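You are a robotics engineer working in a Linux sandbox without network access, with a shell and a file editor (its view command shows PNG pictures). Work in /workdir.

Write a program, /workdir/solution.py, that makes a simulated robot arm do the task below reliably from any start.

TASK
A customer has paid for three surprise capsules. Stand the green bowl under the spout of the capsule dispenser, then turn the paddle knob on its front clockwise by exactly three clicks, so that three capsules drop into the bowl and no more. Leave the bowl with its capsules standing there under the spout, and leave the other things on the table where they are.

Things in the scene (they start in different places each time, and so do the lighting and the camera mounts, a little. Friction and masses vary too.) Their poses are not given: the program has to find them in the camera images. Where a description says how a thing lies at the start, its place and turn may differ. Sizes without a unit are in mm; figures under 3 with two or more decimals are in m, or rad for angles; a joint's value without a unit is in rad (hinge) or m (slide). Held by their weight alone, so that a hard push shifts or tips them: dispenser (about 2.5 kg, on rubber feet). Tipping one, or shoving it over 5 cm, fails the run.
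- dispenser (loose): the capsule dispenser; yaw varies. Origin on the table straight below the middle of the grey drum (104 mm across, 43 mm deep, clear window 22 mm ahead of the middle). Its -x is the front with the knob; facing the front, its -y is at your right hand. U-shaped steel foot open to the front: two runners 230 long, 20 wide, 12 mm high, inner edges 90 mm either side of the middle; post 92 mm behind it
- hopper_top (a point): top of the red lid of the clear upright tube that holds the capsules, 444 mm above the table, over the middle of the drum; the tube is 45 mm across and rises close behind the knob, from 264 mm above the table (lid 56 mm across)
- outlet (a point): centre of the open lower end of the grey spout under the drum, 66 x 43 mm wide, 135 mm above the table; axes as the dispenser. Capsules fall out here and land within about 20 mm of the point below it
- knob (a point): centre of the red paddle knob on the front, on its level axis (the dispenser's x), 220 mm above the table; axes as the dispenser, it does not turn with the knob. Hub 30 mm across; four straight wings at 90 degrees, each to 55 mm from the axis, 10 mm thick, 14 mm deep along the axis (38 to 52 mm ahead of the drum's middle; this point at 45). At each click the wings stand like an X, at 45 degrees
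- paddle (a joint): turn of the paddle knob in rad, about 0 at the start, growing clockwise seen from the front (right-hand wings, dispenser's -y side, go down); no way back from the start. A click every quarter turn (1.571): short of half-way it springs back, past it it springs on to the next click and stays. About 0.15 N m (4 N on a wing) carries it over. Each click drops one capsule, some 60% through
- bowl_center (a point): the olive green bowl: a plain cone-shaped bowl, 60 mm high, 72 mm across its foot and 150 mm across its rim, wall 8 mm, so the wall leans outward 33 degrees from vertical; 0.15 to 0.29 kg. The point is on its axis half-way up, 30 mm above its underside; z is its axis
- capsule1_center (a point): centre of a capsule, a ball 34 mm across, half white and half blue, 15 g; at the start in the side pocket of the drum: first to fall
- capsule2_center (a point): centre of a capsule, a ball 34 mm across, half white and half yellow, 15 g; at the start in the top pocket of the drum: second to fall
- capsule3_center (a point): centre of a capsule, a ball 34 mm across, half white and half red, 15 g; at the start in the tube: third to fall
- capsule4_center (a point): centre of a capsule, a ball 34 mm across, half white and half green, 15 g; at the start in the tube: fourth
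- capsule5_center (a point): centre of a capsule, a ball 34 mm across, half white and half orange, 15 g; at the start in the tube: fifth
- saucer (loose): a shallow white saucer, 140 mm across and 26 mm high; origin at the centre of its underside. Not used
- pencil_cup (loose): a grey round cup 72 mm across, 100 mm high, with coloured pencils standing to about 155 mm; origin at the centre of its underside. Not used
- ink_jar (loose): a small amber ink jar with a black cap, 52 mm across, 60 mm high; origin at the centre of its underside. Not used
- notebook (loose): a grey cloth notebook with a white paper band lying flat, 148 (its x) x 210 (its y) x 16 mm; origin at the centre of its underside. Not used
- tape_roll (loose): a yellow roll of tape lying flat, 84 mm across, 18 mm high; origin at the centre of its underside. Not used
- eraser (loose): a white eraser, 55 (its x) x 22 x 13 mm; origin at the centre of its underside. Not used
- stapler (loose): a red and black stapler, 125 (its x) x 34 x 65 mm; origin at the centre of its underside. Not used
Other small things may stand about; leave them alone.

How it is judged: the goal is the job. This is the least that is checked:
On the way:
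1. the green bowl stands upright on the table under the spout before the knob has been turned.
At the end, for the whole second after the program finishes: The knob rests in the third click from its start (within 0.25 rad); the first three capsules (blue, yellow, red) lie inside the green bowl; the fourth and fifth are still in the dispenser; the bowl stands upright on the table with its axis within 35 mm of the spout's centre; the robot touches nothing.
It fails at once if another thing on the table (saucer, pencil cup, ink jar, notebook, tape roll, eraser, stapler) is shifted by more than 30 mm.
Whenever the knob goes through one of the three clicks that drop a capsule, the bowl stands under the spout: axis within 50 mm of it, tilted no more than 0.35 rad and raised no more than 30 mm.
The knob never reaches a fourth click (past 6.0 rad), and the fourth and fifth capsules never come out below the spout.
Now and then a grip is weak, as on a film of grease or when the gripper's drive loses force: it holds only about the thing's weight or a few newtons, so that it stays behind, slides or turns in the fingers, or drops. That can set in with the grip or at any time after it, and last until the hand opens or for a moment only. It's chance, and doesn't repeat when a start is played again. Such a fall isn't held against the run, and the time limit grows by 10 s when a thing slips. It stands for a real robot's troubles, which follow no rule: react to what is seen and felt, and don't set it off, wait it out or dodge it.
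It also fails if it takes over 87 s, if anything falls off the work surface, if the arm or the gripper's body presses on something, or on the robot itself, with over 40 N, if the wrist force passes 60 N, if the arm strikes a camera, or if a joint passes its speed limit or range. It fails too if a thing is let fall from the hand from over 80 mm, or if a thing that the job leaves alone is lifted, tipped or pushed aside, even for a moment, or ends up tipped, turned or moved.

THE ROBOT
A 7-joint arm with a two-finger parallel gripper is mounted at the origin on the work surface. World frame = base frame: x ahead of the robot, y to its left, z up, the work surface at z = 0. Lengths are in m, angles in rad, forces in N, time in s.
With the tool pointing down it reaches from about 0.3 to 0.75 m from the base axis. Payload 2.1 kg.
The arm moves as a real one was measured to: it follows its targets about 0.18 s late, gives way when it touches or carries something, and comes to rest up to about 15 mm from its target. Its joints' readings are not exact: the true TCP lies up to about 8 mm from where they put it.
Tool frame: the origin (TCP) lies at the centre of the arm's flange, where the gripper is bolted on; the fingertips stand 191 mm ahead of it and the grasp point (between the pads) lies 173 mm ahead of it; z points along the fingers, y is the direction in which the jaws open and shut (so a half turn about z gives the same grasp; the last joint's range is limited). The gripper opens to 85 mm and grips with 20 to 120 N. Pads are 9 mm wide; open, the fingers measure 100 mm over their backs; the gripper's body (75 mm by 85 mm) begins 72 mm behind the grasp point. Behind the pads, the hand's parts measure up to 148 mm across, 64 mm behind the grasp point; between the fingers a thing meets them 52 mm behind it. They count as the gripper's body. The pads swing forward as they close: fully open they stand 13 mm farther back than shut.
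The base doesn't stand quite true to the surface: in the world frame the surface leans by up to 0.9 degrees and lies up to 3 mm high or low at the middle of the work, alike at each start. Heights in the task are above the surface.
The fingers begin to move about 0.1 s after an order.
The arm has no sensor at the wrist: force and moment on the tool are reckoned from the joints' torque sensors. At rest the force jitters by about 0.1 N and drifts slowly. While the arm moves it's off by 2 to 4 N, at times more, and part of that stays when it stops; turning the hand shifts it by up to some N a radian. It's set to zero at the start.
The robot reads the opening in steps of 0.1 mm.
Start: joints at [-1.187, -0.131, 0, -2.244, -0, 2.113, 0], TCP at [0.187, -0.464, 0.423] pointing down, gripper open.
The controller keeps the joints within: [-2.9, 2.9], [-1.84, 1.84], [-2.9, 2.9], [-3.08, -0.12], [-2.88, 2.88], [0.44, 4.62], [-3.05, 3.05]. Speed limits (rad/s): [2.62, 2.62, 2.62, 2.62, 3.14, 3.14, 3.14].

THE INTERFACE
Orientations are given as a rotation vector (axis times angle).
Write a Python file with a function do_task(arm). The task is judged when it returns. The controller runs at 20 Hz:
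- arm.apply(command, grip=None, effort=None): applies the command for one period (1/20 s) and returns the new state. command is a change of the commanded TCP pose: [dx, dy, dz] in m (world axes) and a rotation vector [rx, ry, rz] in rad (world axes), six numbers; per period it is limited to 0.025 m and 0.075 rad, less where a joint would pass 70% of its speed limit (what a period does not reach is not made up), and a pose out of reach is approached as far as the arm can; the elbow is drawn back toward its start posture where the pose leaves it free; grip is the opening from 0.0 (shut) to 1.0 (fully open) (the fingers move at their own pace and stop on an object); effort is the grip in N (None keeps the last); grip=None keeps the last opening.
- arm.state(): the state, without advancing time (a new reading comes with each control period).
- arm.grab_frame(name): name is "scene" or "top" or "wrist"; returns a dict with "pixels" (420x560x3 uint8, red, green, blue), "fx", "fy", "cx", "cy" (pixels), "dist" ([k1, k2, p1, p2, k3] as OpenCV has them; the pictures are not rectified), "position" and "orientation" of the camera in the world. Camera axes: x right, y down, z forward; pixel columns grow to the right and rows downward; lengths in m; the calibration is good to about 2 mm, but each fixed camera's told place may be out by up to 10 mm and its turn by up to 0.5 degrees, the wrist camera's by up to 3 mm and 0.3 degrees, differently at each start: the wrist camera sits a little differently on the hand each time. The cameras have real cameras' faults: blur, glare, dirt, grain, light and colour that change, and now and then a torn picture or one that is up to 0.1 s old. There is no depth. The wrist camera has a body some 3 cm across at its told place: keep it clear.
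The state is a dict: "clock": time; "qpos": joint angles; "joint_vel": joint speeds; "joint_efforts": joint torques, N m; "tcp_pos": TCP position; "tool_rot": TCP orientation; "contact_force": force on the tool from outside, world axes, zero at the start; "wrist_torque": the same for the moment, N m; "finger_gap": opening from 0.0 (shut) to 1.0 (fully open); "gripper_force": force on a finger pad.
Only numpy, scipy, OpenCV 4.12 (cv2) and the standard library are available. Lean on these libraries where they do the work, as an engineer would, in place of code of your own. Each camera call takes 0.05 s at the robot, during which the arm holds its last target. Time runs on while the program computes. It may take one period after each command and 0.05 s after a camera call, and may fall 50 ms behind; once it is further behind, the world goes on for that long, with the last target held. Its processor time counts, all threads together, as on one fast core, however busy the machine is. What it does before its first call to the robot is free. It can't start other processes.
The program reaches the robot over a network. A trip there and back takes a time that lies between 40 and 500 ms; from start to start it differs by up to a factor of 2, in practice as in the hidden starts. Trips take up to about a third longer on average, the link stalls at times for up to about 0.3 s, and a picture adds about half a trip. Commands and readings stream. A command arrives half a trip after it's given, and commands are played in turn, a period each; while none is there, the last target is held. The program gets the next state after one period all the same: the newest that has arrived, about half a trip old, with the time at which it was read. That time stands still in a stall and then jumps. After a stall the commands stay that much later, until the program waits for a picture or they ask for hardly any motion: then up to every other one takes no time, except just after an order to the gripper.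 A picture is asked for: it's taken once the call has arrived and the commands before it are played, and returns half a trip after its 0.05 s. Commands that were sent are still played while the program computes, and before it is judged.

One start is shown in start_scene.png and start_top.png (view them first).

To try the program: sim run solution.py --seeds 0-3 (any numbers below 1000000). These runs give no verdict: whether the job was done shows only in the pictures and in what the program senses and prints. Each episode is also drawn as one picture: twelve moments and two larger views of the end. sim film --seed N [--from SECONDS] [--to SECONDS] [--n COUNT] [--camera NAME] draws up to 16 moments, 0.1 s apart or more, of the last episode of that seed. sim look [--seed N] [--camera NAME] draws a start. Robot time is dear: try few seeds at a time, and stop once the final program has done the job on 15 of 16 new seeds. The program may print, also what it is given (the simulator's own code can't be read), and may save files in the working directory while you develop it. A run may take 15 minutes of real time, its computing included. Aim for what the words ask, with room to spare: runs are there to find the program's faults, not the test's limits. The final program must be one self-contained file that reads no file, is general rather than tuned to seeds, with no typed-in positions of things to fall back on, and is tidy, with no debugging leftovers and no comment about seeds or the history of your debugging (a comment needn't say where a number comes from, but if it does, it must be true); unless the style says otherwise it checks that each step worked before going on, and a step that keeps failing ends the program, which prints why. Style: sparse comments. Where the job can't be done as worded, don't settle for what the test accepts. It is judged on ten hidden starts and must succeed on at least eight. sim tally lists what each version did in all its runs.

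View /workdir/start_scene.png

View /workdir/start_top.png

```bash
cd /workdir; ls -la; sim --help; sim run --help; sim look --help; sim film --help; nproc; python3 -c "import cv2, scipy, numpy; print(cv2.__version__, scipy.__version__, numpy.__version__)"
```

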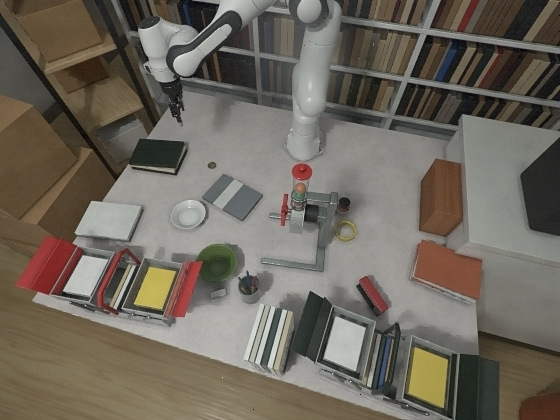

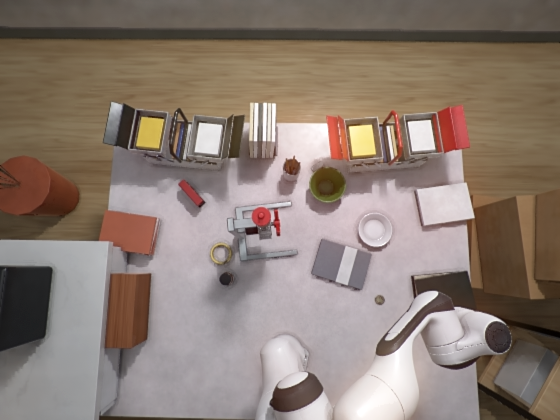

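```text
total 608
drwxr-xr-x  3 agent agent   4096 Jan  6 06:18 .
drwxr-xr-x 23 root  root    4096 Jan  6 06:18 ..
drwxr-xr-x  2 agent agent   4096 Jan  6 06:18 pics
-rw-r--r--  1 agent agent 348550 Jan  1  1970 start_scene.png
-rw-r--r--  1 agent agent 254962 Jan  1  1970 start_top.png
usage: sim [-h] {run,look,film,tally} ...

positional arguments:
  {run,look,film,tally}

options:
  -h, --help            show this help message and exit
usage: sim run [-h] [--seeds SEEDS] [--film] program

positional arguments:
  program

options:
  -h, --help     show this help message and exit
  --seeds SEEDS
  --film
usage: sim look [-h] [--seed SEED] [--camera CAMERA]

options:
  -h, --help       show this help message and exit
  --seed SEED
  --camera CAMERA
usage: sim film [-h] [--seed SEED] [--from START] [--to STOP] [--n N]
                [--camera CAMERA]

options:
  -h, --help       show this help message and exit
  --seed SEED
  --from START
  --to STOP
  --n N
  --camera CAMERA
4
4.12.0 1.16.1 2.3.5
```

```bash
cd /workdir; for s in 0 1 2; do sim look --seed $s; done; sim look --seed 0 --camera wrist; sim look --seed 0 --camera top; ls -la pics . ; sim tally
```

```text
picture: /workdir/pics/look_1.png
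picture: /workdir/pics/look_2.png
picture: /workdir/pics/look_3.png
picture: /workdir/pics/look_4.png
picture: /workdir/pics/look_5.png
.:
total 608
drwxr-xr-x  3 agent agent   4096 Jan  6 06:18 .
drwxr-xr-x 23 root  root    4096 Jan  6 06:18 ..
drwxr-xr-x  2 agent agent   4096 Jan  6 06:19 pics
-rw-r--r--  1 agent agent 348550 Jan  1  1970 start_scene.png
-rw-r--r--  1 agent agent 254962 Jan  1  1970 start_top.png

pics:
total 1552
drwxr-xr-x 2 agent agent   4096 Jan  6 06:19 .
drwxr-xr-x 3 agent agent   4096 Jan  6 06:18 ..
-rw-r--r-- 1 agent agent 459626 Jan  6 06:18 look_1.png
-rw-r--r-- 1 agent agent 297012 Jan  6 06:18 look_2.png
-rw-r--r-- 1 agent agent 309511 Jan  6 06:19 look_3.png
-rw-r--r-- 1 agent agent 252741 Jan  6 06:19 look_4.png
-rw-r--r-- 1 agent agent 252683 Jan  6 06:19 look_5.png
no runs yet
```

View /workdir/pics/look_1.png

View /workdir/pics/look_2.png

View /workdir/pics/look_3.png

View /workdir/pics/look_4.png

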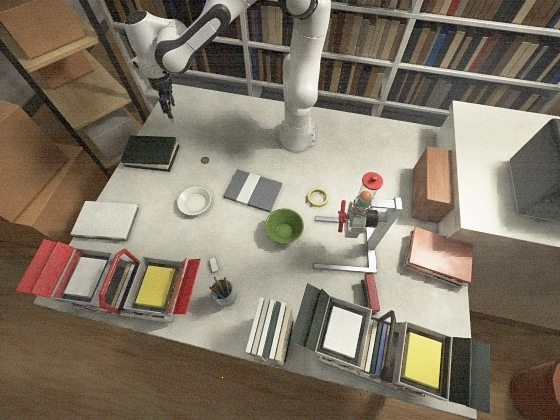

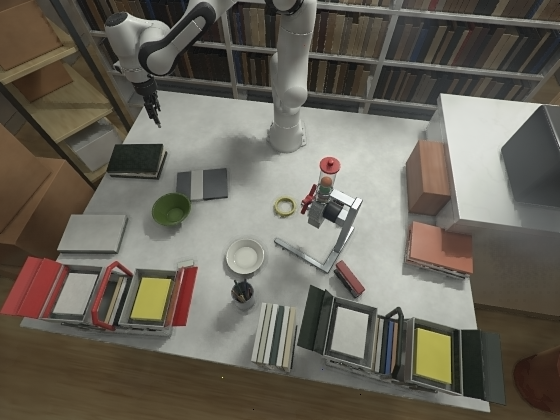

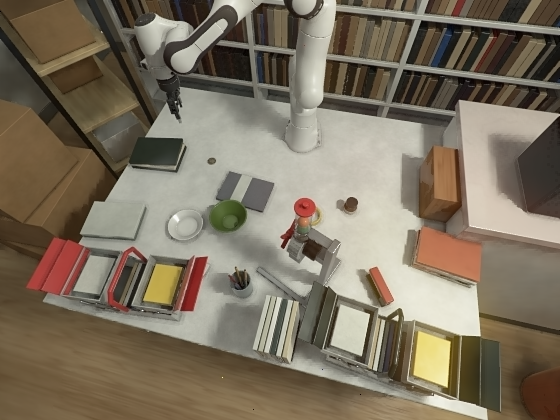

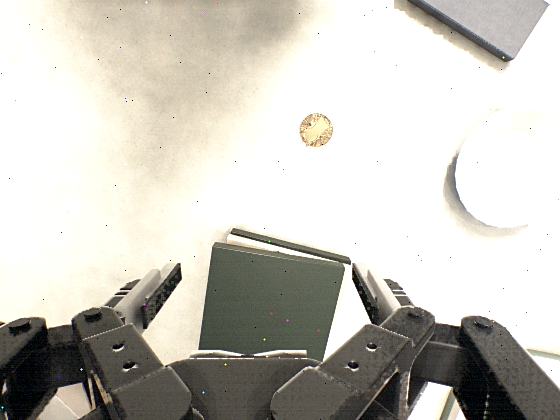

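```bash
cd /workdir; mkdir -p dev data; cat > dev/probe.py <<'E'
import pickle, time, os, numpy as np
def do_task(arm):
    s=arm.state()
    fr={n:[arm.grab_frame(n) for _ in range(2)] for n in ("top","scene","wrist")}
    s2=arm.state()
    n=len([f for f in os.listdir('/workdir/data') if f.startswith('p_')])
    tag=int(time.time()*1000)%100000000
    pickle.dump((s,fr),open(f'/workdir/data/p_{tag}.pkl','wb'))
    print(tag, s['clock'], s2['clock'])
    print(s)
    for k,v in fr.items(): print(k,{a:np.round(b,4) for a,b in v[0].items() if a!='pixels'})
E
sim run dev/probe.py --seeds 0-1; ls data pics
```

```text
seed 0: ran (3.13 s)
  peaks (forces smoothed over 0.04 s; joint_speed as a share of its limit): {'wrist_N': 0.07, 'joint_speed': 0.0}
  printed:
    16394054 0.0 1.7417
    {'clock': 0.0, 'qpos': array([-1.18700276e+00, -1.32334097e-01,  1.54196056e-05, -2.24307241e+00,
           -8.93603336e-08,  2.11257254e+00,  5.26527345e-06]), 'joint_vel': array([-8.35278663e-04,  7.51458821e-05, -8.17829163e-04, -9.62986593e-05,
            4.26772142e-04,  6.07697556e-04, -1.09242922e-04]), 'joint_efforts': array([  0.19819548, -26.08341799,   0.09494518,  22.9588246 ,
             0.69064702,   2.33754993,   0.17029709]), 'tcp_pos': array([ 0.18725118, -0.46368082,  0.42361272]), 'tool_rot': array([ 2.60349748e+00, -1.75640096e+00,  2.38585726e-03]), 'contact_force': array([0., 0., 0.]), 'wrist_torque': array([-0.00377467, -0.00244159, -0.0056777 ]), 'gripper_force': 0.0, 'finger_gap': 0.9996955503512881}
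    top {'fx': np.float64(339.9987), 'fy': np.float64(339.955), 'cx': np.float64(275.3962), 'cy': np.float64(213.5688), 'dist': array([-0.0498,  0.0519, -0.0003,  0.0008, -0.0152]), 'position': array([0.3566, 0.0369, 1.3849]), 'orientation': array([-2.1315,  2.1526, -0.1719])}
    scene {'fx': np.float64(305.0833), 'fy': np.float64(305.0833), 'cx': np.float64(279.7917), 'cy': np.float64(209.7917), 'dist': array([0., 0., 0., 0., 0.]), 'position': array([0.997 , 0.1494, 1.0963]), 'orientation': array([-1.7115, -2.1514,  0.5727])}
    wrist {'fx': np.float64(338.9313), 'fy': np.float64(338.4675), 'cx': np.float64(288.0312), 'cy': np.float64(212.6938), 'dist': array([-0.0568,  0.0683, -0.0002,  0.0008, -0.0218]), 'position': array([ 0.1739, -0.3982,  0.4032]), 'orientation': array([2.8539, 0.5541, 0.0668])}
seed 1: ran (2.66 s)
  peaks (forces smoothed over 0.04 s; joint_speed as a share of its limit): {'wrist_N': 0.07, 'joint_speed': 0.0}
  printed:
    16392790 0.0 1.3
    {'clock': 0.0, 'qpos': array([-1.18699935e+00, -1.32330967e-01,  1.06563745e-05, -2.24307581e+00,
            8.75479042e-07,  2.11258158e+00, -1.48572992e-06]), 'joint_vel': array([-7.17733087e-04,  3.73669559e-04,  7.15781175e-04,  5.99095205e-04,
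            5.27674057e-04, -2.45575215e-06,  1.21050287e-04]), 'joint_efforts': array([  0.19884753, -26.0785661 ,   0.09727766,  22.96460023,
             0.69496902,   2.33941339,   0.17022113]), 'tcp_pos': array([ 0.18725073, -0.46368149,  0.42361039]), 'tool_rot': array([ 2.60350165e+00, -1.75639440e+00,  2.39038893e-03]), 'contact_force': array([0., 0., 0.]), 'wrist_torque': array([ 0.00560281, -0.01281896,  0.00379262]), 'gripper_force': 0.0, 'finger_gap': 0.9996955503512881}
    top {'fx': np.float64(339.9987), 'fy': np.float64(339.955), 'cx': np.float64(275.3962), 'cy': np.float64(213.5688), 'dist': array([-0.0498,  0.0519, -0.0003,  0.0008, -0.0152]), 'position': array([0.3342, 0.049 , 1.403 ]), 'orientation': array([-2.1122,  2.1553, -0.1729])}
    scene {'fx': np.float64(305.0833), 'fy': np.float64(305.0833), 'cx': np.float64(279.7917), 'cy': np.float64(209.7917), 'dist': array([0., 0., 0., 0., 0.]), 'position': array([1.0012, 0.1291, 1.0541]), 'orientation': array([-1.7673, -2.0837,  0.5675])}
    wrist {'fx': np.float64(338.9313), 'fy': np.float64(338.4675), 'cx': np.float64(288.0312), 'cy': np.float64(212.6938), 'dist': array([-0.0568,  0.0683, -0.0002,  0.0008, -0.0218]), 'position': array([ 0.1739, -0.3982,  0.4032]), 'orientation': array([2.8539, 0.5541, 0.0668])}
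2 run
data:
p_16392790.pkl
p_16394054.pkl

pics:
look_1.png
look_2.png
look_3.png
look_4.png
look_5.png
```

```bash
cd /workdir; mv data/p_16394054.pkl data/s0.pkl; mv data/p_16392790.pkl data/s1.pkl; cat > dev/probe.py <<'E'
import pickle, time, os, numpy as np
def do_task(arm):
    s=arm.state()
    fr={n:[arm.grab_frame(n)] for n in ("top","scene")}
    tag=int(time.time()*1e6)%10000000000
    pickle.dump((s,fr),open(f'/workdir/data/p_{tag}.pkl','wb'))
    print('TAG',tag, arm.state()['clock'])
E
sim run dev/probe.py --seeds 2-19 > /tmp/o.txt; awk '/^seed/{s=$2; sub(":","",s)} /TAG/{print "mv data/p_"$2".pkl data/s"s".pkl"}' /tmp/o.txt | sh; grep TAG /tmp/o.txt; ls data
cat > dev/mont.py <<'E'
import pickle,cv2,numpy as np
from scipy.spatial.transform import Rotation as R
def ortho(f,z=0,res=0.002):
    xs=np.arange(0.85,0.1,-res); ys=np.arange(0.55,-0.55,-res)
    X,Y=np.meshgrid(xs,ys,indexing='ij')
    P=np.stack([X,Y,np.full_like(X,z)],-1).reshape(-1,3)
    Pc=(P-f['position'])@R.from_rotvec(f['orientation']).as_matrix()
    K=np.array([[f['fx'],0,f['cx']],[0,f['fy'],f['cy']],[0,0,1]])
    uv=cv2.projectPoints(Pc,np.zeros(3),np.zeros(3),K,np.array(f['dist'],float))[0].reshape(X.shape+(2,)).astype(np.float32)
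    return cv2.remap(f['pixels'],uv[...,0],uv[...,1],cv2.INTER_CUBIC)
if __name__=='__main__':
  for k in range(2):
    ims=[]
    for s in range(k*10,k*10+10):
        st,fr=pickle.load(open(f'data/s{s}.pkl','rb'))
        im=ortho(fr['top'][0])[...,::-1].copy(); cv2.putText(im,str(s),(5,25),0,0.9,(0,255,255),2); ims.append(im)
    ims+= [ims[0]*0]*2
    cv2.imwrite(f'pics/m{k}.png',np.vstack([np.hstack(ims[i:i+3]) for i in range(0,12,3)]))
E
python3 dev/mont.py
```

View /workdir/pics/m0.png

View /workdir/pics/m1.png

```text
    TAG 6423758678 0.4083
    TAG 6428786099 0.5
    TAG 6429845585 0.5833
    TAG 6429233430 0.425
    TAG 6442517649 0.5167
    TAG 6448155409 0.5167
    TAG 6448921538 0.4167
    TAG 6447528956 0.3833
    TAG 6463949854 0.6417
    TAG 6467058203 0.475
    TAG 6467640619 0.3917
    TAG 6468849241 0.575
    TAG 6483684457 0.6583
    TAG 6485086067 0.5083
    TAG 6486069762 0.4167
    TAG 6487310441 0.4167
    TAG 6500615800 0.55
    TAG 6500536087 0.4583
s0.pkl
s1.pkl
s10.pkl
s11.pkl
s12.pkl
s13.pkl
s14.pkl
s15.pkl
s16.pkl
s17.pkl
s18.pkl
s19.pkl
s2.pkl
s3.pkl
s4.pkl
s5.pkl
s6.pkl
s7.pkl
s8.pkl
s9.pkl
```

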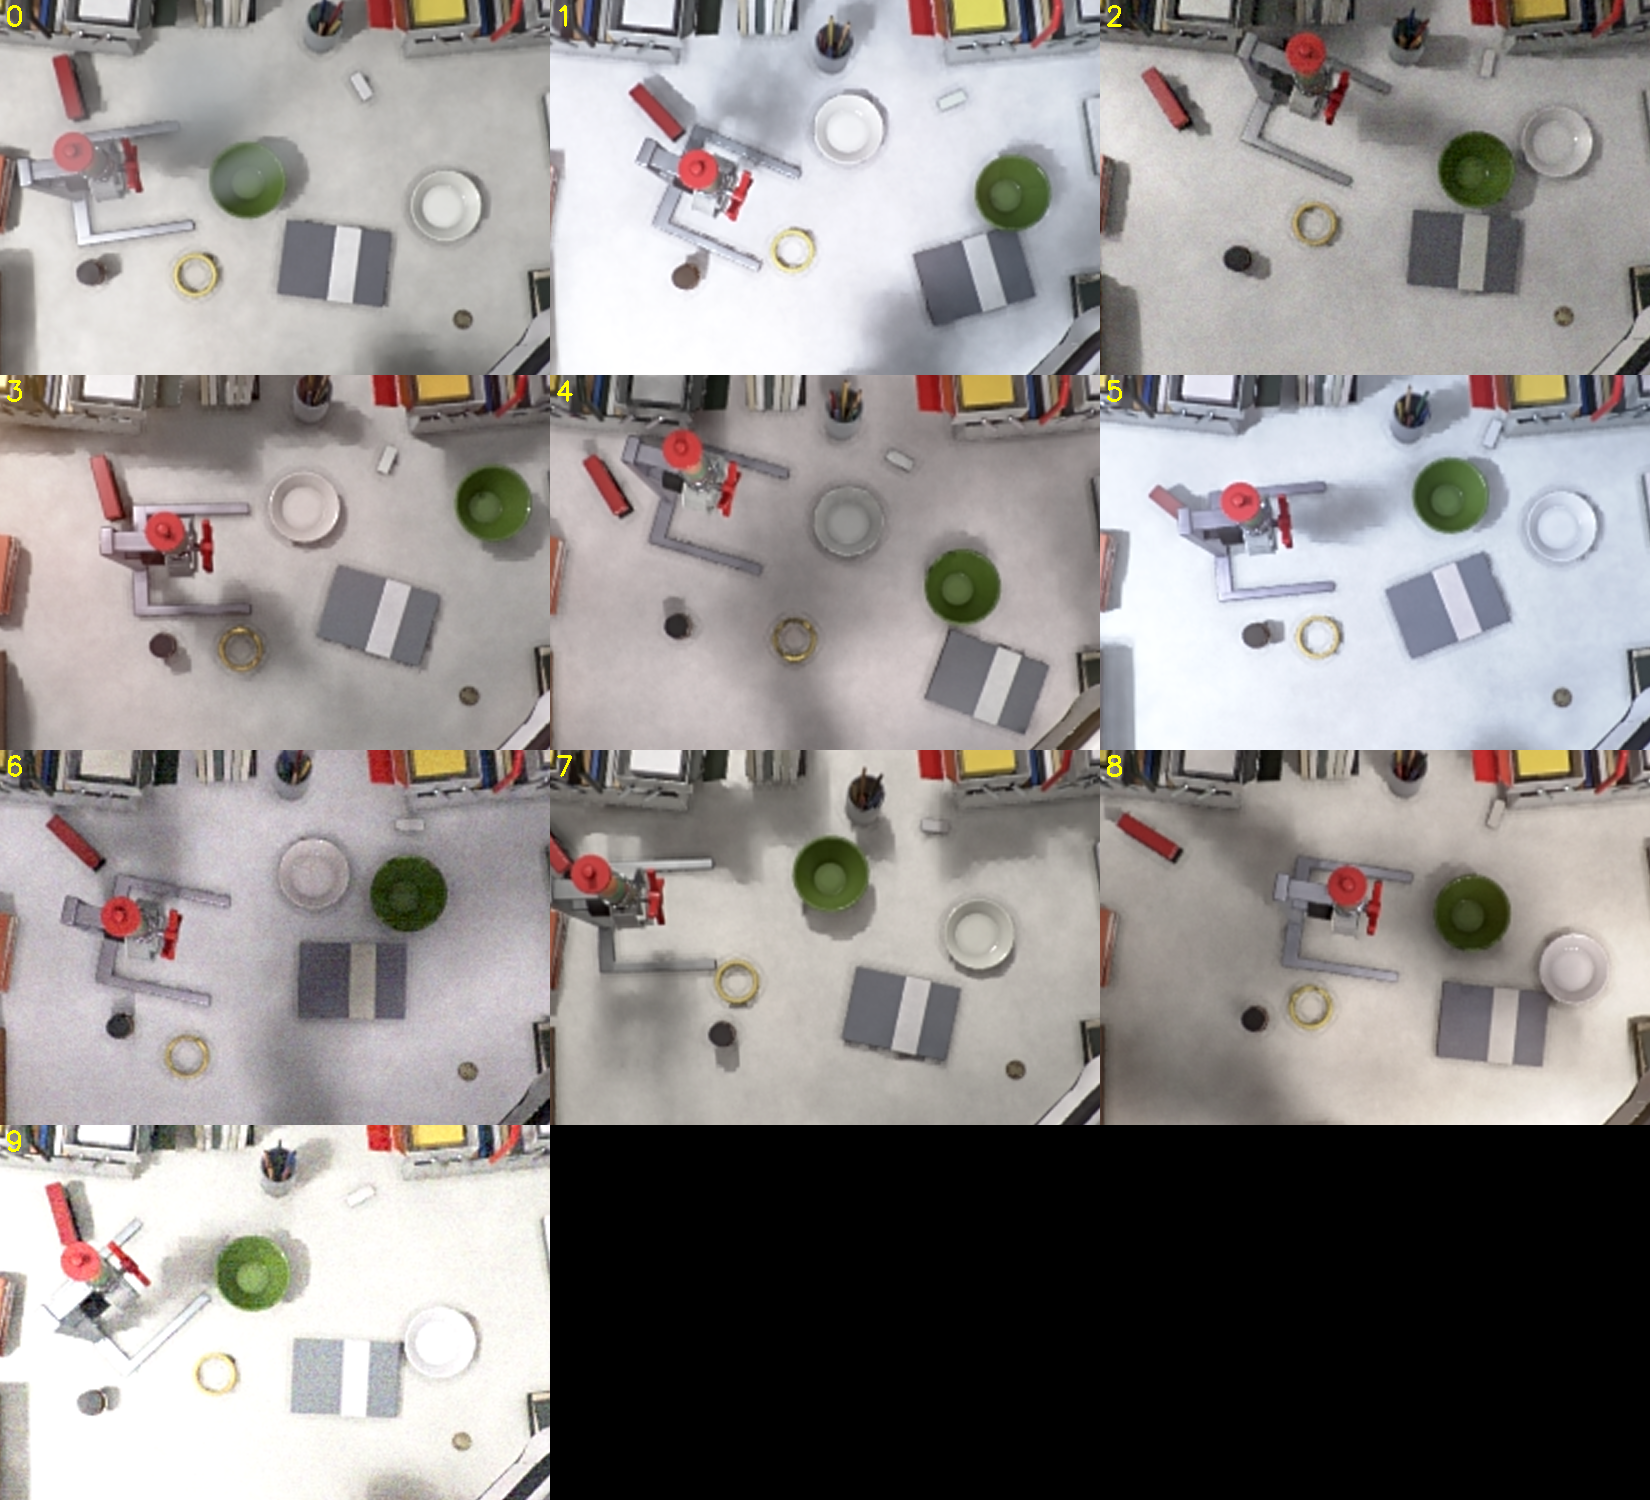

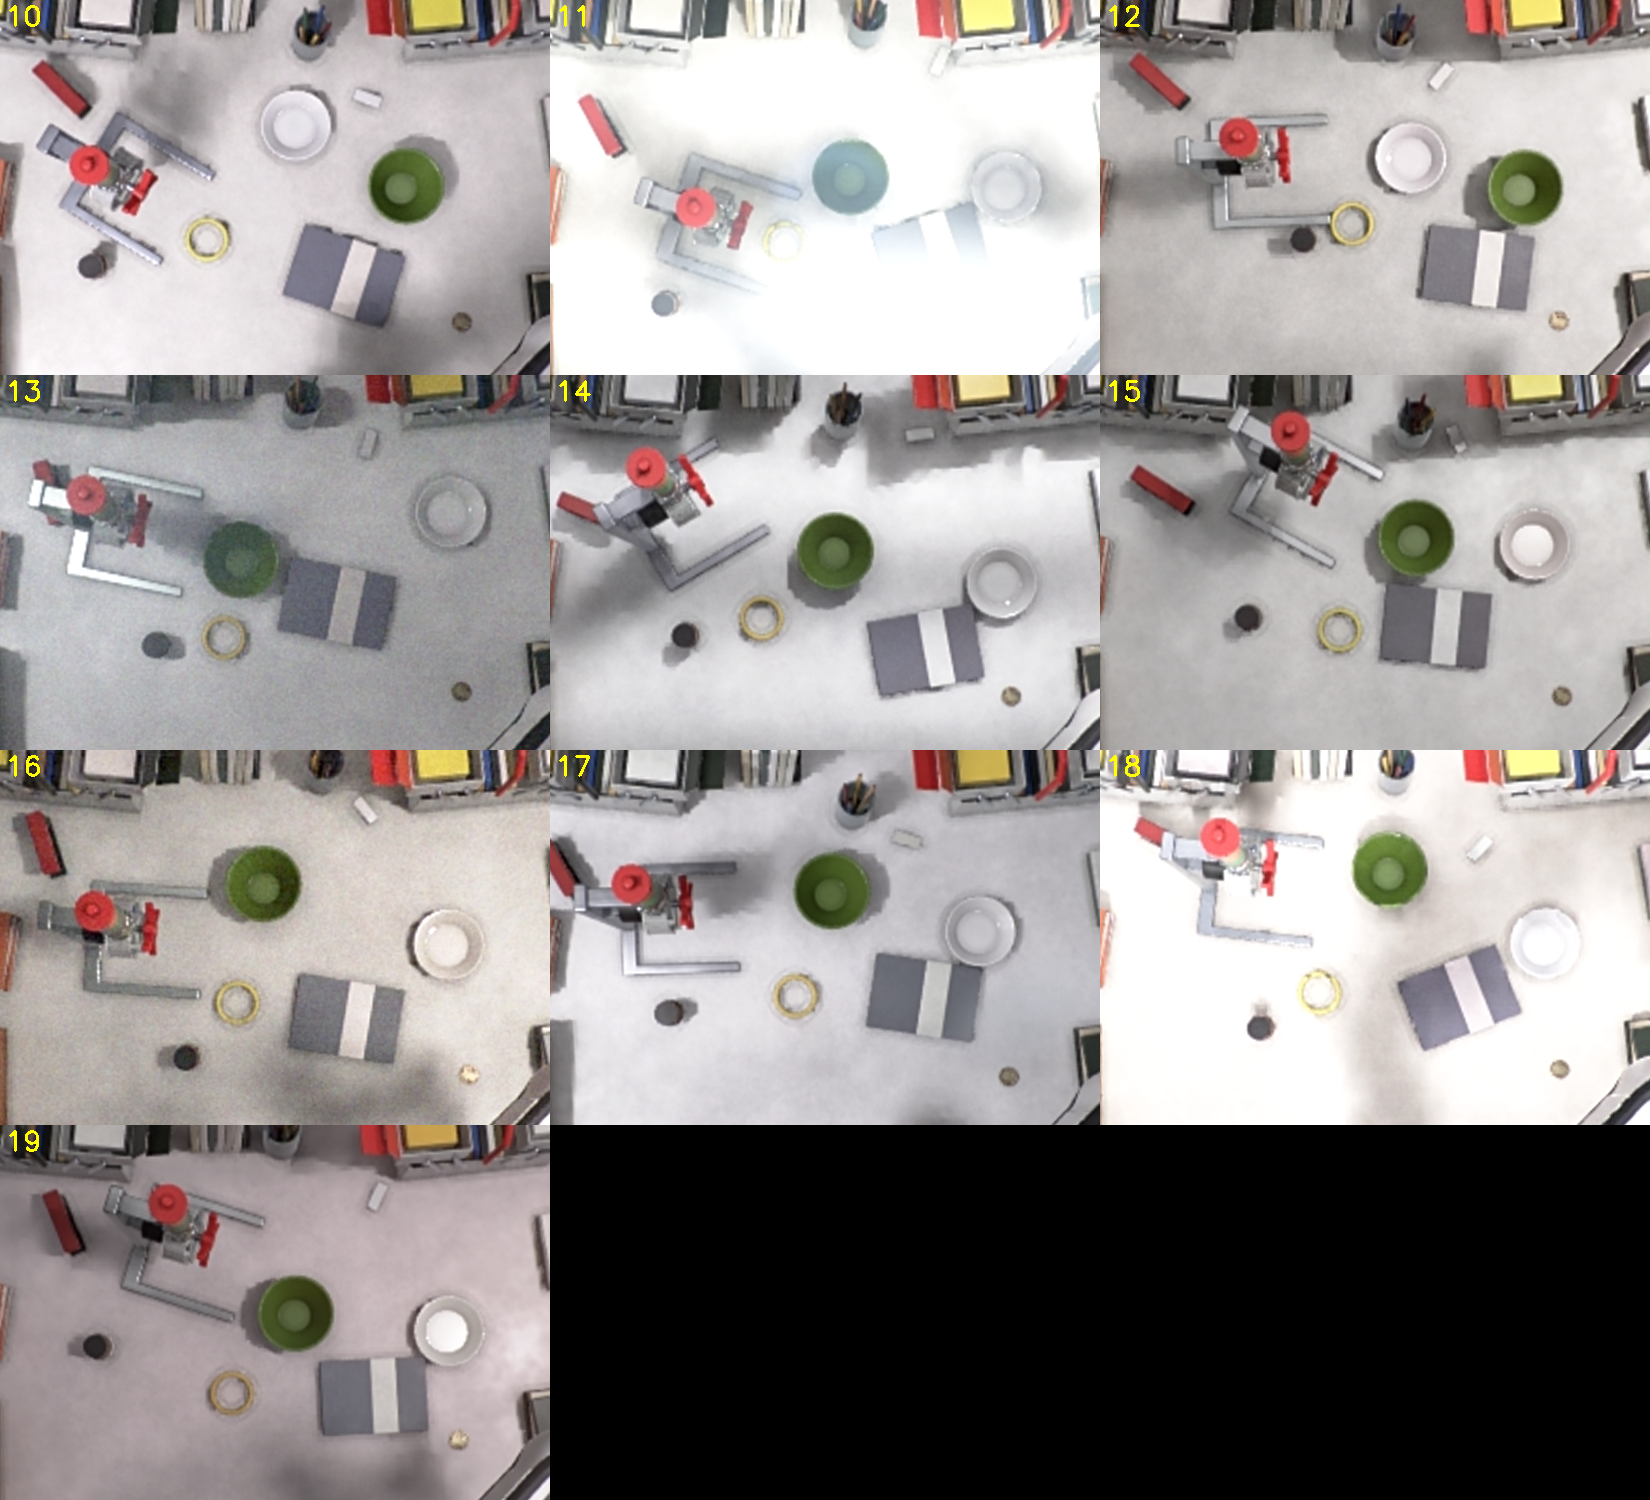

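```bash
cd /workdir; cat > dev/vis.py <<'E'
import cv2, numpy as np
from scipy.optimize import least_squares
from scipy.spatial.transform import Rotation as Rot

class View:
    def __init__(s, f):
        s.rgb=f["pixels"]; s.pos=np.array(f["position"],float)
        s.R=Rot.from_rotvec(f["orientation"]).as_matrix()
        s.f=np.array([f["fx"],f["fy"]]); s.c=np.array([f["cx"],f["cy"]]); s.dist=np.array(f["dist"],float)
        im=cv2.GaussianBlur(s.rgb.astype(np.float32),(0,0),0.8)
        r,g,b=cv2.split(im)
        s.red=(r-np.maximum(g,b))/(r+g+b+60)*3
        s.green=(2*g-r-b)/(r+g+b+60)*1.5
    def project(s,P):
        q=(np.asarray(P)-s.pos)@s.R
        xy=q[...,:2]/np.maximum(q[...,2:],1e-3)
        x,y=xy[...,0],xy[...,1]; r2=np.minimum(x*x+y*y,1.6)
        k1,k2,p1,p2,k3=s.dist
        k=1+r2*(k1+r2*(k2+r2*k3))
        return np.stack([x*k+2*p1*x*y+p2*(r2+2*x*x), y*k+p1*(r2+2*y*y)+2*p2*x*y],-1)*s.f+s.c
def sample(img,uv):
    uv=np.asarray(uv,np.float32); sh=uv.shape[:-1]
    m=uv.reshape(sh[0],-1,2)
    return cv2.remap(img,m,None,cv2.INTER_LINEAR,borderMode=cv2.BORDER_REPLICATE).reshape(sh+img.shape[2:])
CELL=0.004
GX,GY=np.meshgrid(np.arange(0.15,0.85,CELL),np.arange(-0.65,0.65,CELL),indexing='ij')
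def plan(v,img,z): return sample(img,v.project(np.stack([GX,GY,np.full_like(GX,z)],-1)))
def blob(m,r,ring):
    n=int((r+ring)/CELL)+3; a=np.arange(-n,n+1)*CELL; d=np.hypot(*np.meshgrid(a,a))
    i=(d<r*0.9).astype(np.float32); o=((d>r*1.1)&(d<r*1.1+ring)).astype(np.float32)
    return cv2.filter2D(m,-1,i/i.sum()-o/o.sum())
def find_disc(views,col,z,r,ring):
    sc=[cv2.dilate(blob(plan(v,getattr(v,col),z),r,ring),np.ones((3,3))) for v in views]
    s=np.sqrt(np.prod(np.maximum(sc,0),0)); s=cv2.GaussianBlur(s,(0,0),1)
    i=np.unravel_index(s.argmax(),s.shape)
    s2=s.copy(); s2[np.hypot(GX-GX[i],GY-GY[i])<r*1.6+0.01]=0
    return np.array([GX[i],GY[i],z]),s[i],s2.max()
def rz(a): return Rot.from_rotvec([0,0,a]).as_matrix()
def find_yaw(views,lid):
    t=np.linspace(-0.05,0.05,11)*0.7071
    pts=np.array([[-0.045,a,0.22+sg*a] for a in t for sg in(1,-1)])
    ys=np.radians(np.arange(0,360,3)); P=np.array([pts@rz(y).T for y in ys])+[lid[0],lid[1],0]
    sc=sum(sample(v.red,v.project(P)).mean(1) for v in views)
    return ys[sc.argmax()],sc.max()
if __name__=='__main__':
    import pickle,time
    out=[]
    for k in range(20):
        st,fr=pickle.load(open(f'data/s{k}.pkl','rb'))
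        t=time.time()
        vs=[View(fr[n][0]) for n in('top','scene')]
        b=find_disc(vs,'green',0.055,0.072,0.02); l=find_disc(vs,'red',0.442,0.028,0.012); y=find_yaw(vs,l[0])
        print(k,b[0][:2].round(3),'%.2f %.2f'%b[1:],l[0][:2].round(3),'%.2f %.2f'%l[1:],'yaw %.0f %.2f'%(np.degrees(y[0]),y[1]),'bearing %.0f'%np.degrees(np.arctan2(l[0][1],l[0][0])),'%.2f'%(time.time()-t))
    st,fr=pickle.load(open('data/s0.pkl','rb')); w=View(fr['wrist'][0]); T=Rot.from_rotvec(st['tool_rot']).as_matrix()
    print(T.T@(w.pos-st['tcp_pos'])); print((T.T@w.R).round(3))
E
python3 dev/vis.py
python3 - <<'E'
import pickle,cv2,numpy as np,sys
sys.path.insert(0,'/workdir/dev')
from vis import *
ims=[]
for k in (1,3,5,10,12,14):
    st,fr=pickle.load(open(f'/workdir/data/s{k}.pkl','rb'))
    vs=[View(fr[n][0]) for n in('top','scene')]
    l=find_disc(vs,'red',0.442,0.028,0.012)[0]; l[2]=0.2
    u=vs[1].project(l).astype(int)
    ims.append(cv2.resize(vs[1].rgb[u[1]-65:u[1]+65,u[0]-65:u[0]+65,::-1],None,fx=4,fy=4,interpolation=cv2.INTER_CUBIC))
cv2.imwrite('/workdir/pics/m.png',np.vstack([np.hstack(ims[:3]),np.hstack(ims[3:])]))
E
```

View /workdir/pics/m.png

```text
0 [ 0.846 -0.306] 0.24 0.21 [0.482 0.286] 0.46 0.12 yaw 96 0.77 bearing 31 0.12
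1 [ 0.466 -0.366] 0.30 0.24 [0.47  0.182] 0.45 0.14 yaw 63 0.89 bearing 21 0.07
2 [ 0.498 -0.186] 0.36 0.22 [0.622 0.118] 0.82 0.15 yaw 69 1.55 bearing 11 0.05
3 [ 0.586 -0.41 ] 0.34 0.22 [0.49 0.17] 0.72 0.17 yaw 90 1.71 bearing 19 0.06
4 [ 0.422 -0.266] 0.30 0.23 [0.594 0.21 ] 0.68 0.13 yaw 75 1.53 bearing 19 0.07
5 [ 0.602 -0.146] 0.34 0.23 [0.526 0.202] 0.72 0.12 yaw 90 1.11 bearing 21 0.07
6 [ 0.558 -0.25 ] 0.26 0.23 [0.482 0.226] 0.50 0.13 yaw 78 1.32 bearing 25 0.07
7 [ 0.586 -0.006] 0.27 0.19 [0.522 0.334] 0.71 0.17 yaw 90 1.18 bearing 33 0.06
8 [ 0.522 -0.182] 0.29 0.26 [0.526 0.058] 0.57 0.20 yaw 84 1.41 bearing 6 0.08
9 [0.538 0.046] 0.33 0.21 [0.506 0.282] 0.68 0.12 yaw 138 1.00 bearing 29 0.07
10 [ 0.478 -0.246] 0.33 0.26 [0.482 0.27 ] 0.58 0.13 yaw 54 1.21 bearing 29 0.06
11 [ 0.846 -0.31 ] 0.23 0.15 [0.414 0.19 ] 0.52 0.12 yaw 75 0.74 bearing 25 0.06
12 [ 0.47  -0.286] 0.24 0.20 [0.514 0.202] 0.57 0.14 yaw 87 1.03 bearing 21 0.07
13 [0.47  0.062] 0.22 0.21 [0.538 0.274] 0.61 0.12 yaw 78 0.76 bearing 27 0.06
14 [ 0.494 -0.018] 0.31 0.20 [0.578 0.258] 0.77 0.13 yaw 108 1.01 bearing 24 0.06
15 [ 0.518 -0.074] 0.26 0.20 [0.622 0.13 ] 0.70 0.14 yaw 60 1.35 bearing 12 0.07
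16 [0.582 0.038] 0.17 0.15 [0.486 0.262] 0.44 0.11 yaw 75 1.08 bearing 28 0.08
17 [ 0.57  -0.014] 0.33 0.22 [0.53  0.282] 0.51 0.13 yaw 81 1.07 bearing 28 0.07
18 [ 0.606 -0.026] 0.26 0.23 [0.586 0.222] 0.41 0.11 yaw 78 0.94 bearing 21 0.07
19 [ 0.462 -0.038] 0.32 0.19 [0.594 0.158] 0.80 0.13 yaw 75 1.42 bearing 15 0.06
[-0.06576487 -0.01214254  0.02029421]
[[ 0.     0.972  0.234]
 [-1.     0.    -0.   ]
 [-0.    -0.234  0.972]]
```

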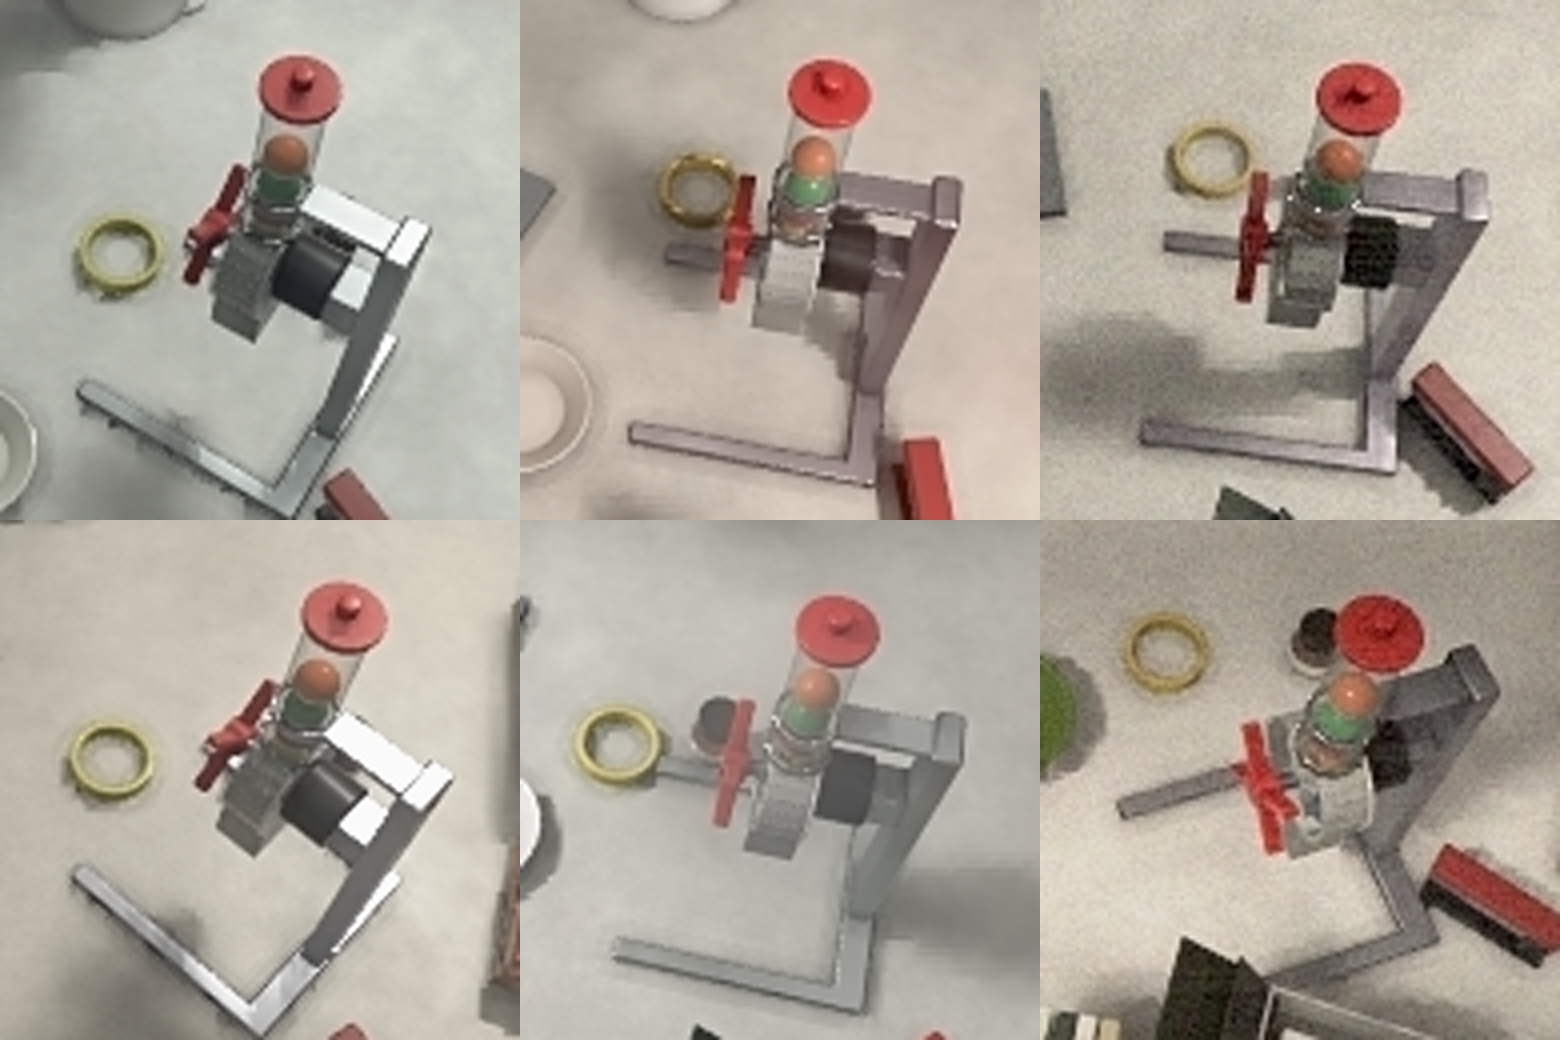

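```bash
cd /workdir; cat > dev/kin.py <<'E'
import numpy as np
from scipy.spatial.transform import Rotation as Rot
DH=[(0,.333,0),(0,0,-np.pi/2),(0,.316,np.pi/2),(.0825,0,np.pi/2),(-.0825,.384,-np.pi/2),(0,0,np.pi/2),(.088,.107,np.pi/2)]
LO=np.array([-2.9,-1.84,-2.9,-3.08,-2.88,.44,-3.05]);HI=np.array([2.9,1.84,2.9,-.12,2.88,4.62,3.05])
Q0=np.array([-1.187,-0.131,0,-2.244,0,2.113,0])
def fk(q):
    T=np.eye(4);Ts=[]
    for (a,d,al),t in zip(DH,q):
        c,s,ca,sa=np.cos(t),np.sin(t),np.cos(al),np.sin(al)
        T=T@np.array([[c,-s,0,a],[s*ca,c*ca,-sa,-d*sa],[s*sa,c*sa,ca,d*ca],[0,0,0,1]]);Ts.append(T)
    return Ts
def jac(Ts):
    p=Ts[-1][:3,3]
    return np.array([np.r_[np.cross(T[:3,2],p-T[:3,3]),T[:3,2]] for T in Ts]).T
def ik(p,R,q,n=60,k=0.1):
    q=q.copy()
    for _ in range(n):
        Ts=fk(q);J=jac(Ts);e=np.r_[p-Ts[-1][:3,3],Rot.from_matrix(R@Ts[-1][:3,:3].T).as_rotvec()]
        Ji=J.T@np.linalg.inv(J@J.T+1e-4*np.eye(6))
        dq=Ji@e+k*(np.eye(7)-Ji@J)@(Q0-q)
        q=np.clip(q+dq*min(1,0.2/np.abs(dq).max()),LO,HI)
    return q,np.linalg.norm(e[:3])
def rz(a): return Rot.from_rotvec([0,0,a]).as_matrix()
def tool(az,tilt,roll):
    return rz(az)@Rot.from_rotvec([0,-tilt,0]).as_matrix()@np.diag([-1,1,-1.])@rz(roll)
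if __name__=='__main__':
    T=fk(Q0)[-1];print(T[:3,3],Rot.from_matrix(T[:3,:3]).as_rotvec())
    np.set_printoptions(precision=2,suppress=True,linewidth=150)
    r=np.radians
    qs,_=ik(np.array([.5,0,.35]),tool(r(90),r(33),r(-45)),Q0,100)
    for (x,y,yaw) in [(.506,.282,138),(.506,.282,110),(.62,.13,110),(.62,.13,90),(.62,.13,60),(.41,.19,54),(.41,.1,50),(.52,.334,90),(.6,.3,120),(.6,.3,100),(.52,.05,100)]:
        f=rz(r(yaw))[:,0]
        for name,pt,R,L in [('bowl',np.array([x,y,.05])-f*.062,tool(r(yaw),r(33),r(-90)),.173),('bowlstage',np.array([x,y,.09])-f*.24,tool(r(yaw),r(33),r(-90)),.173),('knob',np.array([x,y,.22])-f*.036,tool(r(yaw),r(55),0),.191),('look',np.array([x,y,.22])-f*.036,tool(r(yaw),r(55),0),.28)]:
            q,e=ik(pt-L*R[:,2],R,qs); print(x,y,yaw,name,q,'%.3f'%e, 'smin %.3f'%np.linalg.svd(jac(fk(q)))[1][-1])
    print(tool(r(90),r(33),r(-90)))
E
python3 dev/kin.py
```

```text
[ 0.18722605 -0.46363579  0.42258283] [ 2.60434365e+00 -1.75698565e+00 -3.27978903e-16]
0.506 0.282 138 bowl [-0.31  0.81  0.65 -1.66  0.02  2.01 -0.6 ] 0.000 smin 0.153
0.506 0.282 138 bowlstage [-0.13  1.21  0.41 -0.64  0.03  1.42 -0.74] 0.001 smin 0.025
0.506 0.282 138 knob [-0.24  0.75  0.52 -1.32  0.42  1.42  0.93] 0.000 smin 0.119
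0.506 0.282 138 look [-0.17  1.    0.47 -0.73  0.39  1.09  1.04] 0.001 smin 0.040
0.506 0.282 110 bowl [-0.53  0.63  0.77 -2.08  0.22  2.43 -0.37] 0.000 smin 0.174
0.506 0.282 110 bowlstage [-0.65  0.63  0.62 -1.82  0.19  2.09 -0.55] 0.000 smin 0.167
0.506 0.282 110 knob [-0.51  0.37  0.62 -1.94  0.75  1.86  0.96] 0.000 smin 0.179
0.506 0.282 110 look [-0.57  0.37  0.56 -1.79  0.69  1.67  1.  ] 0.000 smin 0.171
0.62 0.13 110 bowl [-0.53  0.83  0.57 -1.58  0.13  2.07 -0.5 ] 0.000 smin 0.146
0.62 0.13 110 bowlstage [-0.49  1.13  0.41 -0.82  0.1   1.57 -0.61] 0.000 smin 0.051
0.62 0.13 110 knob [-0.51  0.75  0.46 -1.31  0.53  1.53  1.02] 0.000 smin 0.120
0.62 0.13 110 look [-0.51  0.93  0.44 -0.87  0.49  1.26  1.11] 0.000 smin 0.060
0.62 0.13 90 bowl [-0.66  0.68  0.64 -1.91  0.27  2.4  -0.33] 0.000 smin 0.173
0.62 0.13 90 bowlstage [-0.81  0.68  0.52 -1.7   0.25  2.08 -0.5 ] 0.000 smin 0.159
0.62 0.13 90 knob [-0.65  0.45  0.51 -1.8   0.77  1.89  1.03] 0.000 smin 0.174
0.62 0.13 90 look [-0.72  0.45  0.46 -1.66  0.72  1.7   1.06] 0.000 smin 0.163
0.62 0.13 60 bowl [-0.85  0.57  0.87 -2.3   0.47  2.91 -0.04] 0.000 smin 0.151
0.62 0.13 60 bowlstage [-0.86  0.18  0.52 -2.43  0.87  2.5  -0.56] 0.000 smin 0.190
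0.62 0.13 60 knob [-0.66  0.08  0.55 -2.29  1.31  2.29  1.01] 0.000 smin 0.195
0.62 0.13 60 look [-0.72 -0.09  0.42 -2.33  1.21  2.07  1.06] 0.000 smin 0.210
0.41 0.19 54 bowl [-0.46 -0.04  0.8  -2.8   1.92  2.78 -0.88] 0.000 smin 0.075
0.41 0.19 54 bowlstage [-0.48 -0.66  0.17 -3.08  1.12  2.4  -0.63] 0.073 smin 0.100
0.41 0.19 54 knob [-0.27 -0.74  0.39 -3.02  1.64  2.25  1.09] 0.000 smin 0.114
0.41 0.19 54 look [-0.5  -1.07  0.21 -3.08  1.25  1.93  1.27] 0.003 smin 0.116
0.41 0.1 50 bowl [-0.58 -0.1   0.65 -2.87  1.73  2.67 -0.88] 0.000 smin 0.092
0.41 0.1 50 bowlstage [-0.67 -0.49 -0.05 -3.08  0.89  2.4  -0.75] 0.019 smin 0.100
0.41 0.1 50 knob [-0.51 -0.74  0.25 -3.02  1.42  2.11  1.03] 0.000 smin 0.121
0.41 0.1 50 look [-0.77 -0.94  0.1  -3.01  1.09  1.81  1.12] 0.000 smin 0.136
0.52 0.334 90 bowl [-0.55  0.6   0.88 -2.26  0.32  2.78 -0.09] 0.000 smin 0.159
0.52 0.334 90 bowlstage [-0.76  0.34  0.74 -2.29  0.56  2.44 -0.49] 0.000 smin 0.161
0.52 0.334 90 knob [-0.5   0.16  0.71 -2.22  1.12  2.18  1.  ] 0.000 smin 0.174
0.52 0.334 90 look [-0.59  0.03  0.61 -2.2   1.06  1.95  1.03] 0.000 smin 0.188
0.6 0.3 120 bowl [-0.26  0.91  0.6  -1.47  0.09  2.08 -0.39] 0.000 smin 0.134
0.6 0.3 120 bowlstage [-0.23  1.18  0.43 -0.74  0.09  1.58 -0.53] 0.001 smin 0.038
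0.6 0.3 120 knob [-0.26  0.82  0.52 -1.23  0.51  1.59  1.11] 0.000 smin 0.109
0.6 0.3 120 look [-0.25  0.98  0.49 -0.8   0.47  1.32  1.2 ] 0.000 smin 0.050
0.6 0.3 100 bowl [-0.4   0.75  0.68 -1.84  0.21  2.43 -0.2 ] 0.000 smin 0.167
0.6 0.3 100 bowlstage [-0.59  0.71  0.6  -1.7   0.22  2.15 -0.39] 0.000 smin 0.157
0.6 0.3 100 knob [-0.44  0.51  0.6  -1.76  0.76  1.99  1.11] 0.000 smin 0.166
0.6 0.3 100 look [-0.52  0.48  0.56 -1.66  0.72  1.8   1.14] 0.000 smin 0.158
0.52 0.05 100 bowl [-0.85  0.54  0.64 -2.09  0.28  2.27 -0.62] 0.000 smin 0.182
0.52 0.05 100 bowlstage [-0.9   0.67  0.48 -1.66  0.17  1.91 -0.72] 0.000 smin 0.156
0.52 0.05 100 knob [-0.77  0.36  0.43 -1.88  0.66  1.64  0.83] 0.000 smin 0.185
0.52 0.05 100 look [-0.81  0.43  0.39 -1.64  0.6   1.45  0.87] 0.000 smin 0.161
[[ 1.   -0.    0.  ]
 [-0.   -0.84  0.54]
 [-0.   -0.54 -0.84]]
```

```bash
cd /workdir; python3 - <<'E'
s=open('dev/vis.py').read()
s=s.replace("""        r,g,b=cv2.split(im)
""","""        px=im[::6,::6].reshape(-1,3); lum=px.mean(1); ok=(px.max(1)<250)&(np.ptp(px,axis=1)<0.3*lum)&(lum>90)
        if ok.sum()>100:
            w=np.median(px[ok]/lum[ok,None],0); im=np.minimum(im/w.astype(np.float32),np.where(im>250,255,999).astype(np.float32))
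        r,g,b=cv2.split(im)
""").replace("s.green=(2*g-r-b)/(r+g+b+60)*1.5","s.green=np.maximum(np.minimum(1.0*(2*g-r-b),4*(g-r))/(r+g+b+60)*1.5,0)")
open('dev/vis.py','w').write(s)
E
python3 dev/vis.py | head -20
sed -n '1,/^if __name__/p' dev/vis.py | head -n -1 > dev/probe2.py; cat >> dev/probe2.py <<'E'
import pickle,time
def tool(az,tilt,roll):
    return rz(az)@Rot.from_rotvec([0,-tilt,0]).as_matrix()@np.diag([-1,1,-1.])@rz(roll)
def do_task(arm):
    r=np.radians
    s=arm.state(); log=[]; frames=[]
    C=dict(p=np.array(s['tcp_pos']),R=Rot.from_rotvec(s['tool_rot']).as_matrix())
    def step(p,R,g=None):
        s=arm.apply(np.r_[p-C['p'],Rot.from_matrix(R@C['R'].T).as_rotvec()],g); C['p']=p;C['R']=R
        log.append((p,R,s)); return s
    def move(p,R,v=0.25,w=0.9):
        p0,R0=C['p'],C['R']; rv=Rot.from_matrix(R@R0.T).as_rotvec()
        n=int(max(np.linalg.norm(p-p0)/v,np.linalg.norm(rv)/w,0.3)*1.5*20)
        for i in range(1,n+1):
            u=i/n;u=u*u*(3-2*u); step(p0+u*(p-p0),Rot.from_rotvec(rv*u).as_matrix()@R0)
    def hold(n,g=None):
        for _ in range(n): step(C['p'],C['R'],g)
    def shot(name):
        frames.append((name,arm.grab_frame('wrist'),arm.state()))
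    fr=[arm.grab_frame(n) for n in('top','scene')]; vs=[View(f) for f in fr]
    b=find_disc(vs,'green',0.055,0.072,0.02)[0]; l=find_disc(vs,'red',0.442,0.028,0.012)[0]; yaw=find_yaw(vs,l)[0]
    az=np.clip(yaw,r(75),r(110)); f=rz(yaw)[:,0]; knob=np.array([l[0],l[1],.22])-f*.045
    R=tool(r(90),r(33),r(-90)); move(b-R[:,2]*0.34+R[:,0]*0.03,R); hold(14); shot('bowl')
    R=tool(az,r(45),r(-90)); move(knob-R[:,2]*0.30+[0,0,0.0],R); hold(14); shot('disp')
    R=tool(az,r(55),0); move(knob-R[:,2]*0.28,R); hold(14,0); shot('knob')
    move(knob-R[:,2]*0.24,R); hold(14); shot('knob2')
    for d in ([0,0,.003],[0,0,.003],[0,0,-.003],[0,0,-.003],[.003,0,0],[.003,0,0],[0,-.003,0],[0,-.003,0]):
        step(C['p']+d,R); hold(9)
    tag=int(time.time()*1e6)%10000000000
    pickle.dump((fr,frames,log,(b,l,yaw)),open(f'/workdir/data/p_{tag}.pkl','wb')); print('TAG',tag)
E
cat > dev/run.sh <<'E'
#!/bin/bash
# usage: run.sh program seeds prefix
cd /workdir; sim run $1 --seeds $2 > /tmp/o.txt; awk -v P=$3 '/^seed/{s=$2; sub(":","",s)} /TAG/{print "mv data/p_"$2".pkl data/"P s".pkl"}' /tmp/o.txt | sh; grep -v TAG /tmp/o.txt
E
chmod +x dev/run.sh; dev/run.sh dev/probe2.py 9-11 w
```

```text
0 [0.474 0.054] 0.22 0.03 [0.482 0.286] 0.45 0.12 yaw 96 0.71 bearing 31 0.15
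1 [ 0.466 -0.366] 0.29 0.04 [0.47  0.182] 0.44 0.15 yaw 63 0.89 bearing 21 0.12
2 [ 0.498 -0.186] 0.36 0.04 [0.622 0.118] 0.81 0.14 yaw 69 1.51 bearing 11 0.12
3 [ 0.586 -0.41 ] 0.35 0.03 [0.49 0.17] 0.70 0.16 yaw 90 1.59 bearing 19 0.12
4 [ 0.422 -0.266] 0.31 0.03 [0.594 0.21 ] 0.67 0.13 yaw 75 1.42 bearing 19 0.10
5 [ 0.602 -0.146] 0.34 0.03 [0.526 0.202] 0.71 0.13 yaw 90 1.13 bearing 21 0.11
6 [ 0.558 -0.25 ] 0.26 0.04 [0.482 0.226] 0.49 0.13 yaw 78 1.20 bearing 25 0.09
7 [ 0.586 -0.006] 0.27 0.03 [0.522 0.334] 0.70 0.17 yaw 90 1.10 bearing 33 0.10
8 [ 0.522 -0.182] 0.25 0.01 [0.526 0.058] 0.56 0.20 yaw 84 1.30 bearing 6 0.09
9 [0.538 0.046] 0.34 0.03 [0.506 0.282] 0.66 0.13 yaw 138 0.88 bearing 29 0.08
10 [ 0.478 -0.246] 0.34 0.03 [0.482 0.27 ] 0.56 0.12 yaw 54 1.14 bearing 29 0.09
11 [ 0.494 -0.05 ] 0.10 0.02 [0.414 0.19 ] 0.51 0.12 yaw 75 0.63 bearing 25 0.10
12 [ 0.47  -0.286] 0.23 0.02 [0.514 0.202] 0.56 0.14 yaw 87 0.96 bearing 21 0.10
13 [0.47  0.062] 0.22 0.03 [0.538 0.274] 0.61 0.12 yaw 78 0.72 bearing 27 0.10
14 [ 0.494 -0.018] 0.29 0.04 [0.578 0.258] 0.76 0.13 yaw 108 0.94 bearing 24 0.09
15 [ 0.518 -0.074] 0.25 0.03 [0.622 0.13 ] 0.69 0.14 yaw 60 1.34 bearing 12 0.10
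16 [0.582 0.038] 0.17 0.01 [0.486 0.262] 0.44 0.11 yaw 75 0.99 bearing 28 0.11
17 [ 0.57  -0.014] 0.33 0.04 [0.53  0.282] 0.51 0.13 yaw 81 1.03 bearing 28 0.11
18 [ 0.606 -0.026] 0.27 0.04 [0.586 0.222] 0.38 0.11 yaw 78 0.81 bearing 21 0.13
19 [ 0.462 -0.038] 0.31 0.03 [0.594 0.158] 0.79 0.13 yaw 75 1.28 bearing 15 0.10
seed 9: ran (16.95 s)
  peaks (forces smoothed over 0.04 s; joint_speed as a share of its limit): {'wrist_N': 0.98, 'joint_speed': 0.26}
  printed:
seed 10: ran (18.75 s)
  peaks (forces smoothed over 0.04 s; joint_speed as a share of its limit): {'wrist_N': 1.49, 'joint_speed': 0.26}
  printed:
seed 11: ran (17.1 s)
  peaks (forces smoothed over 0.04 s; joint_speed as a share of its limit): {'wrist_N': 1.0, 'joint_speed': 0.31}
  printed:
seed 9 drawn, picture: /workdir/pics/film_23_9.png
seed 10 drawn, picture: /workdir/pics/film_23_10.png
seed 11 drawn, picture: /workdir/pics/film_23_11.png
3 run
```

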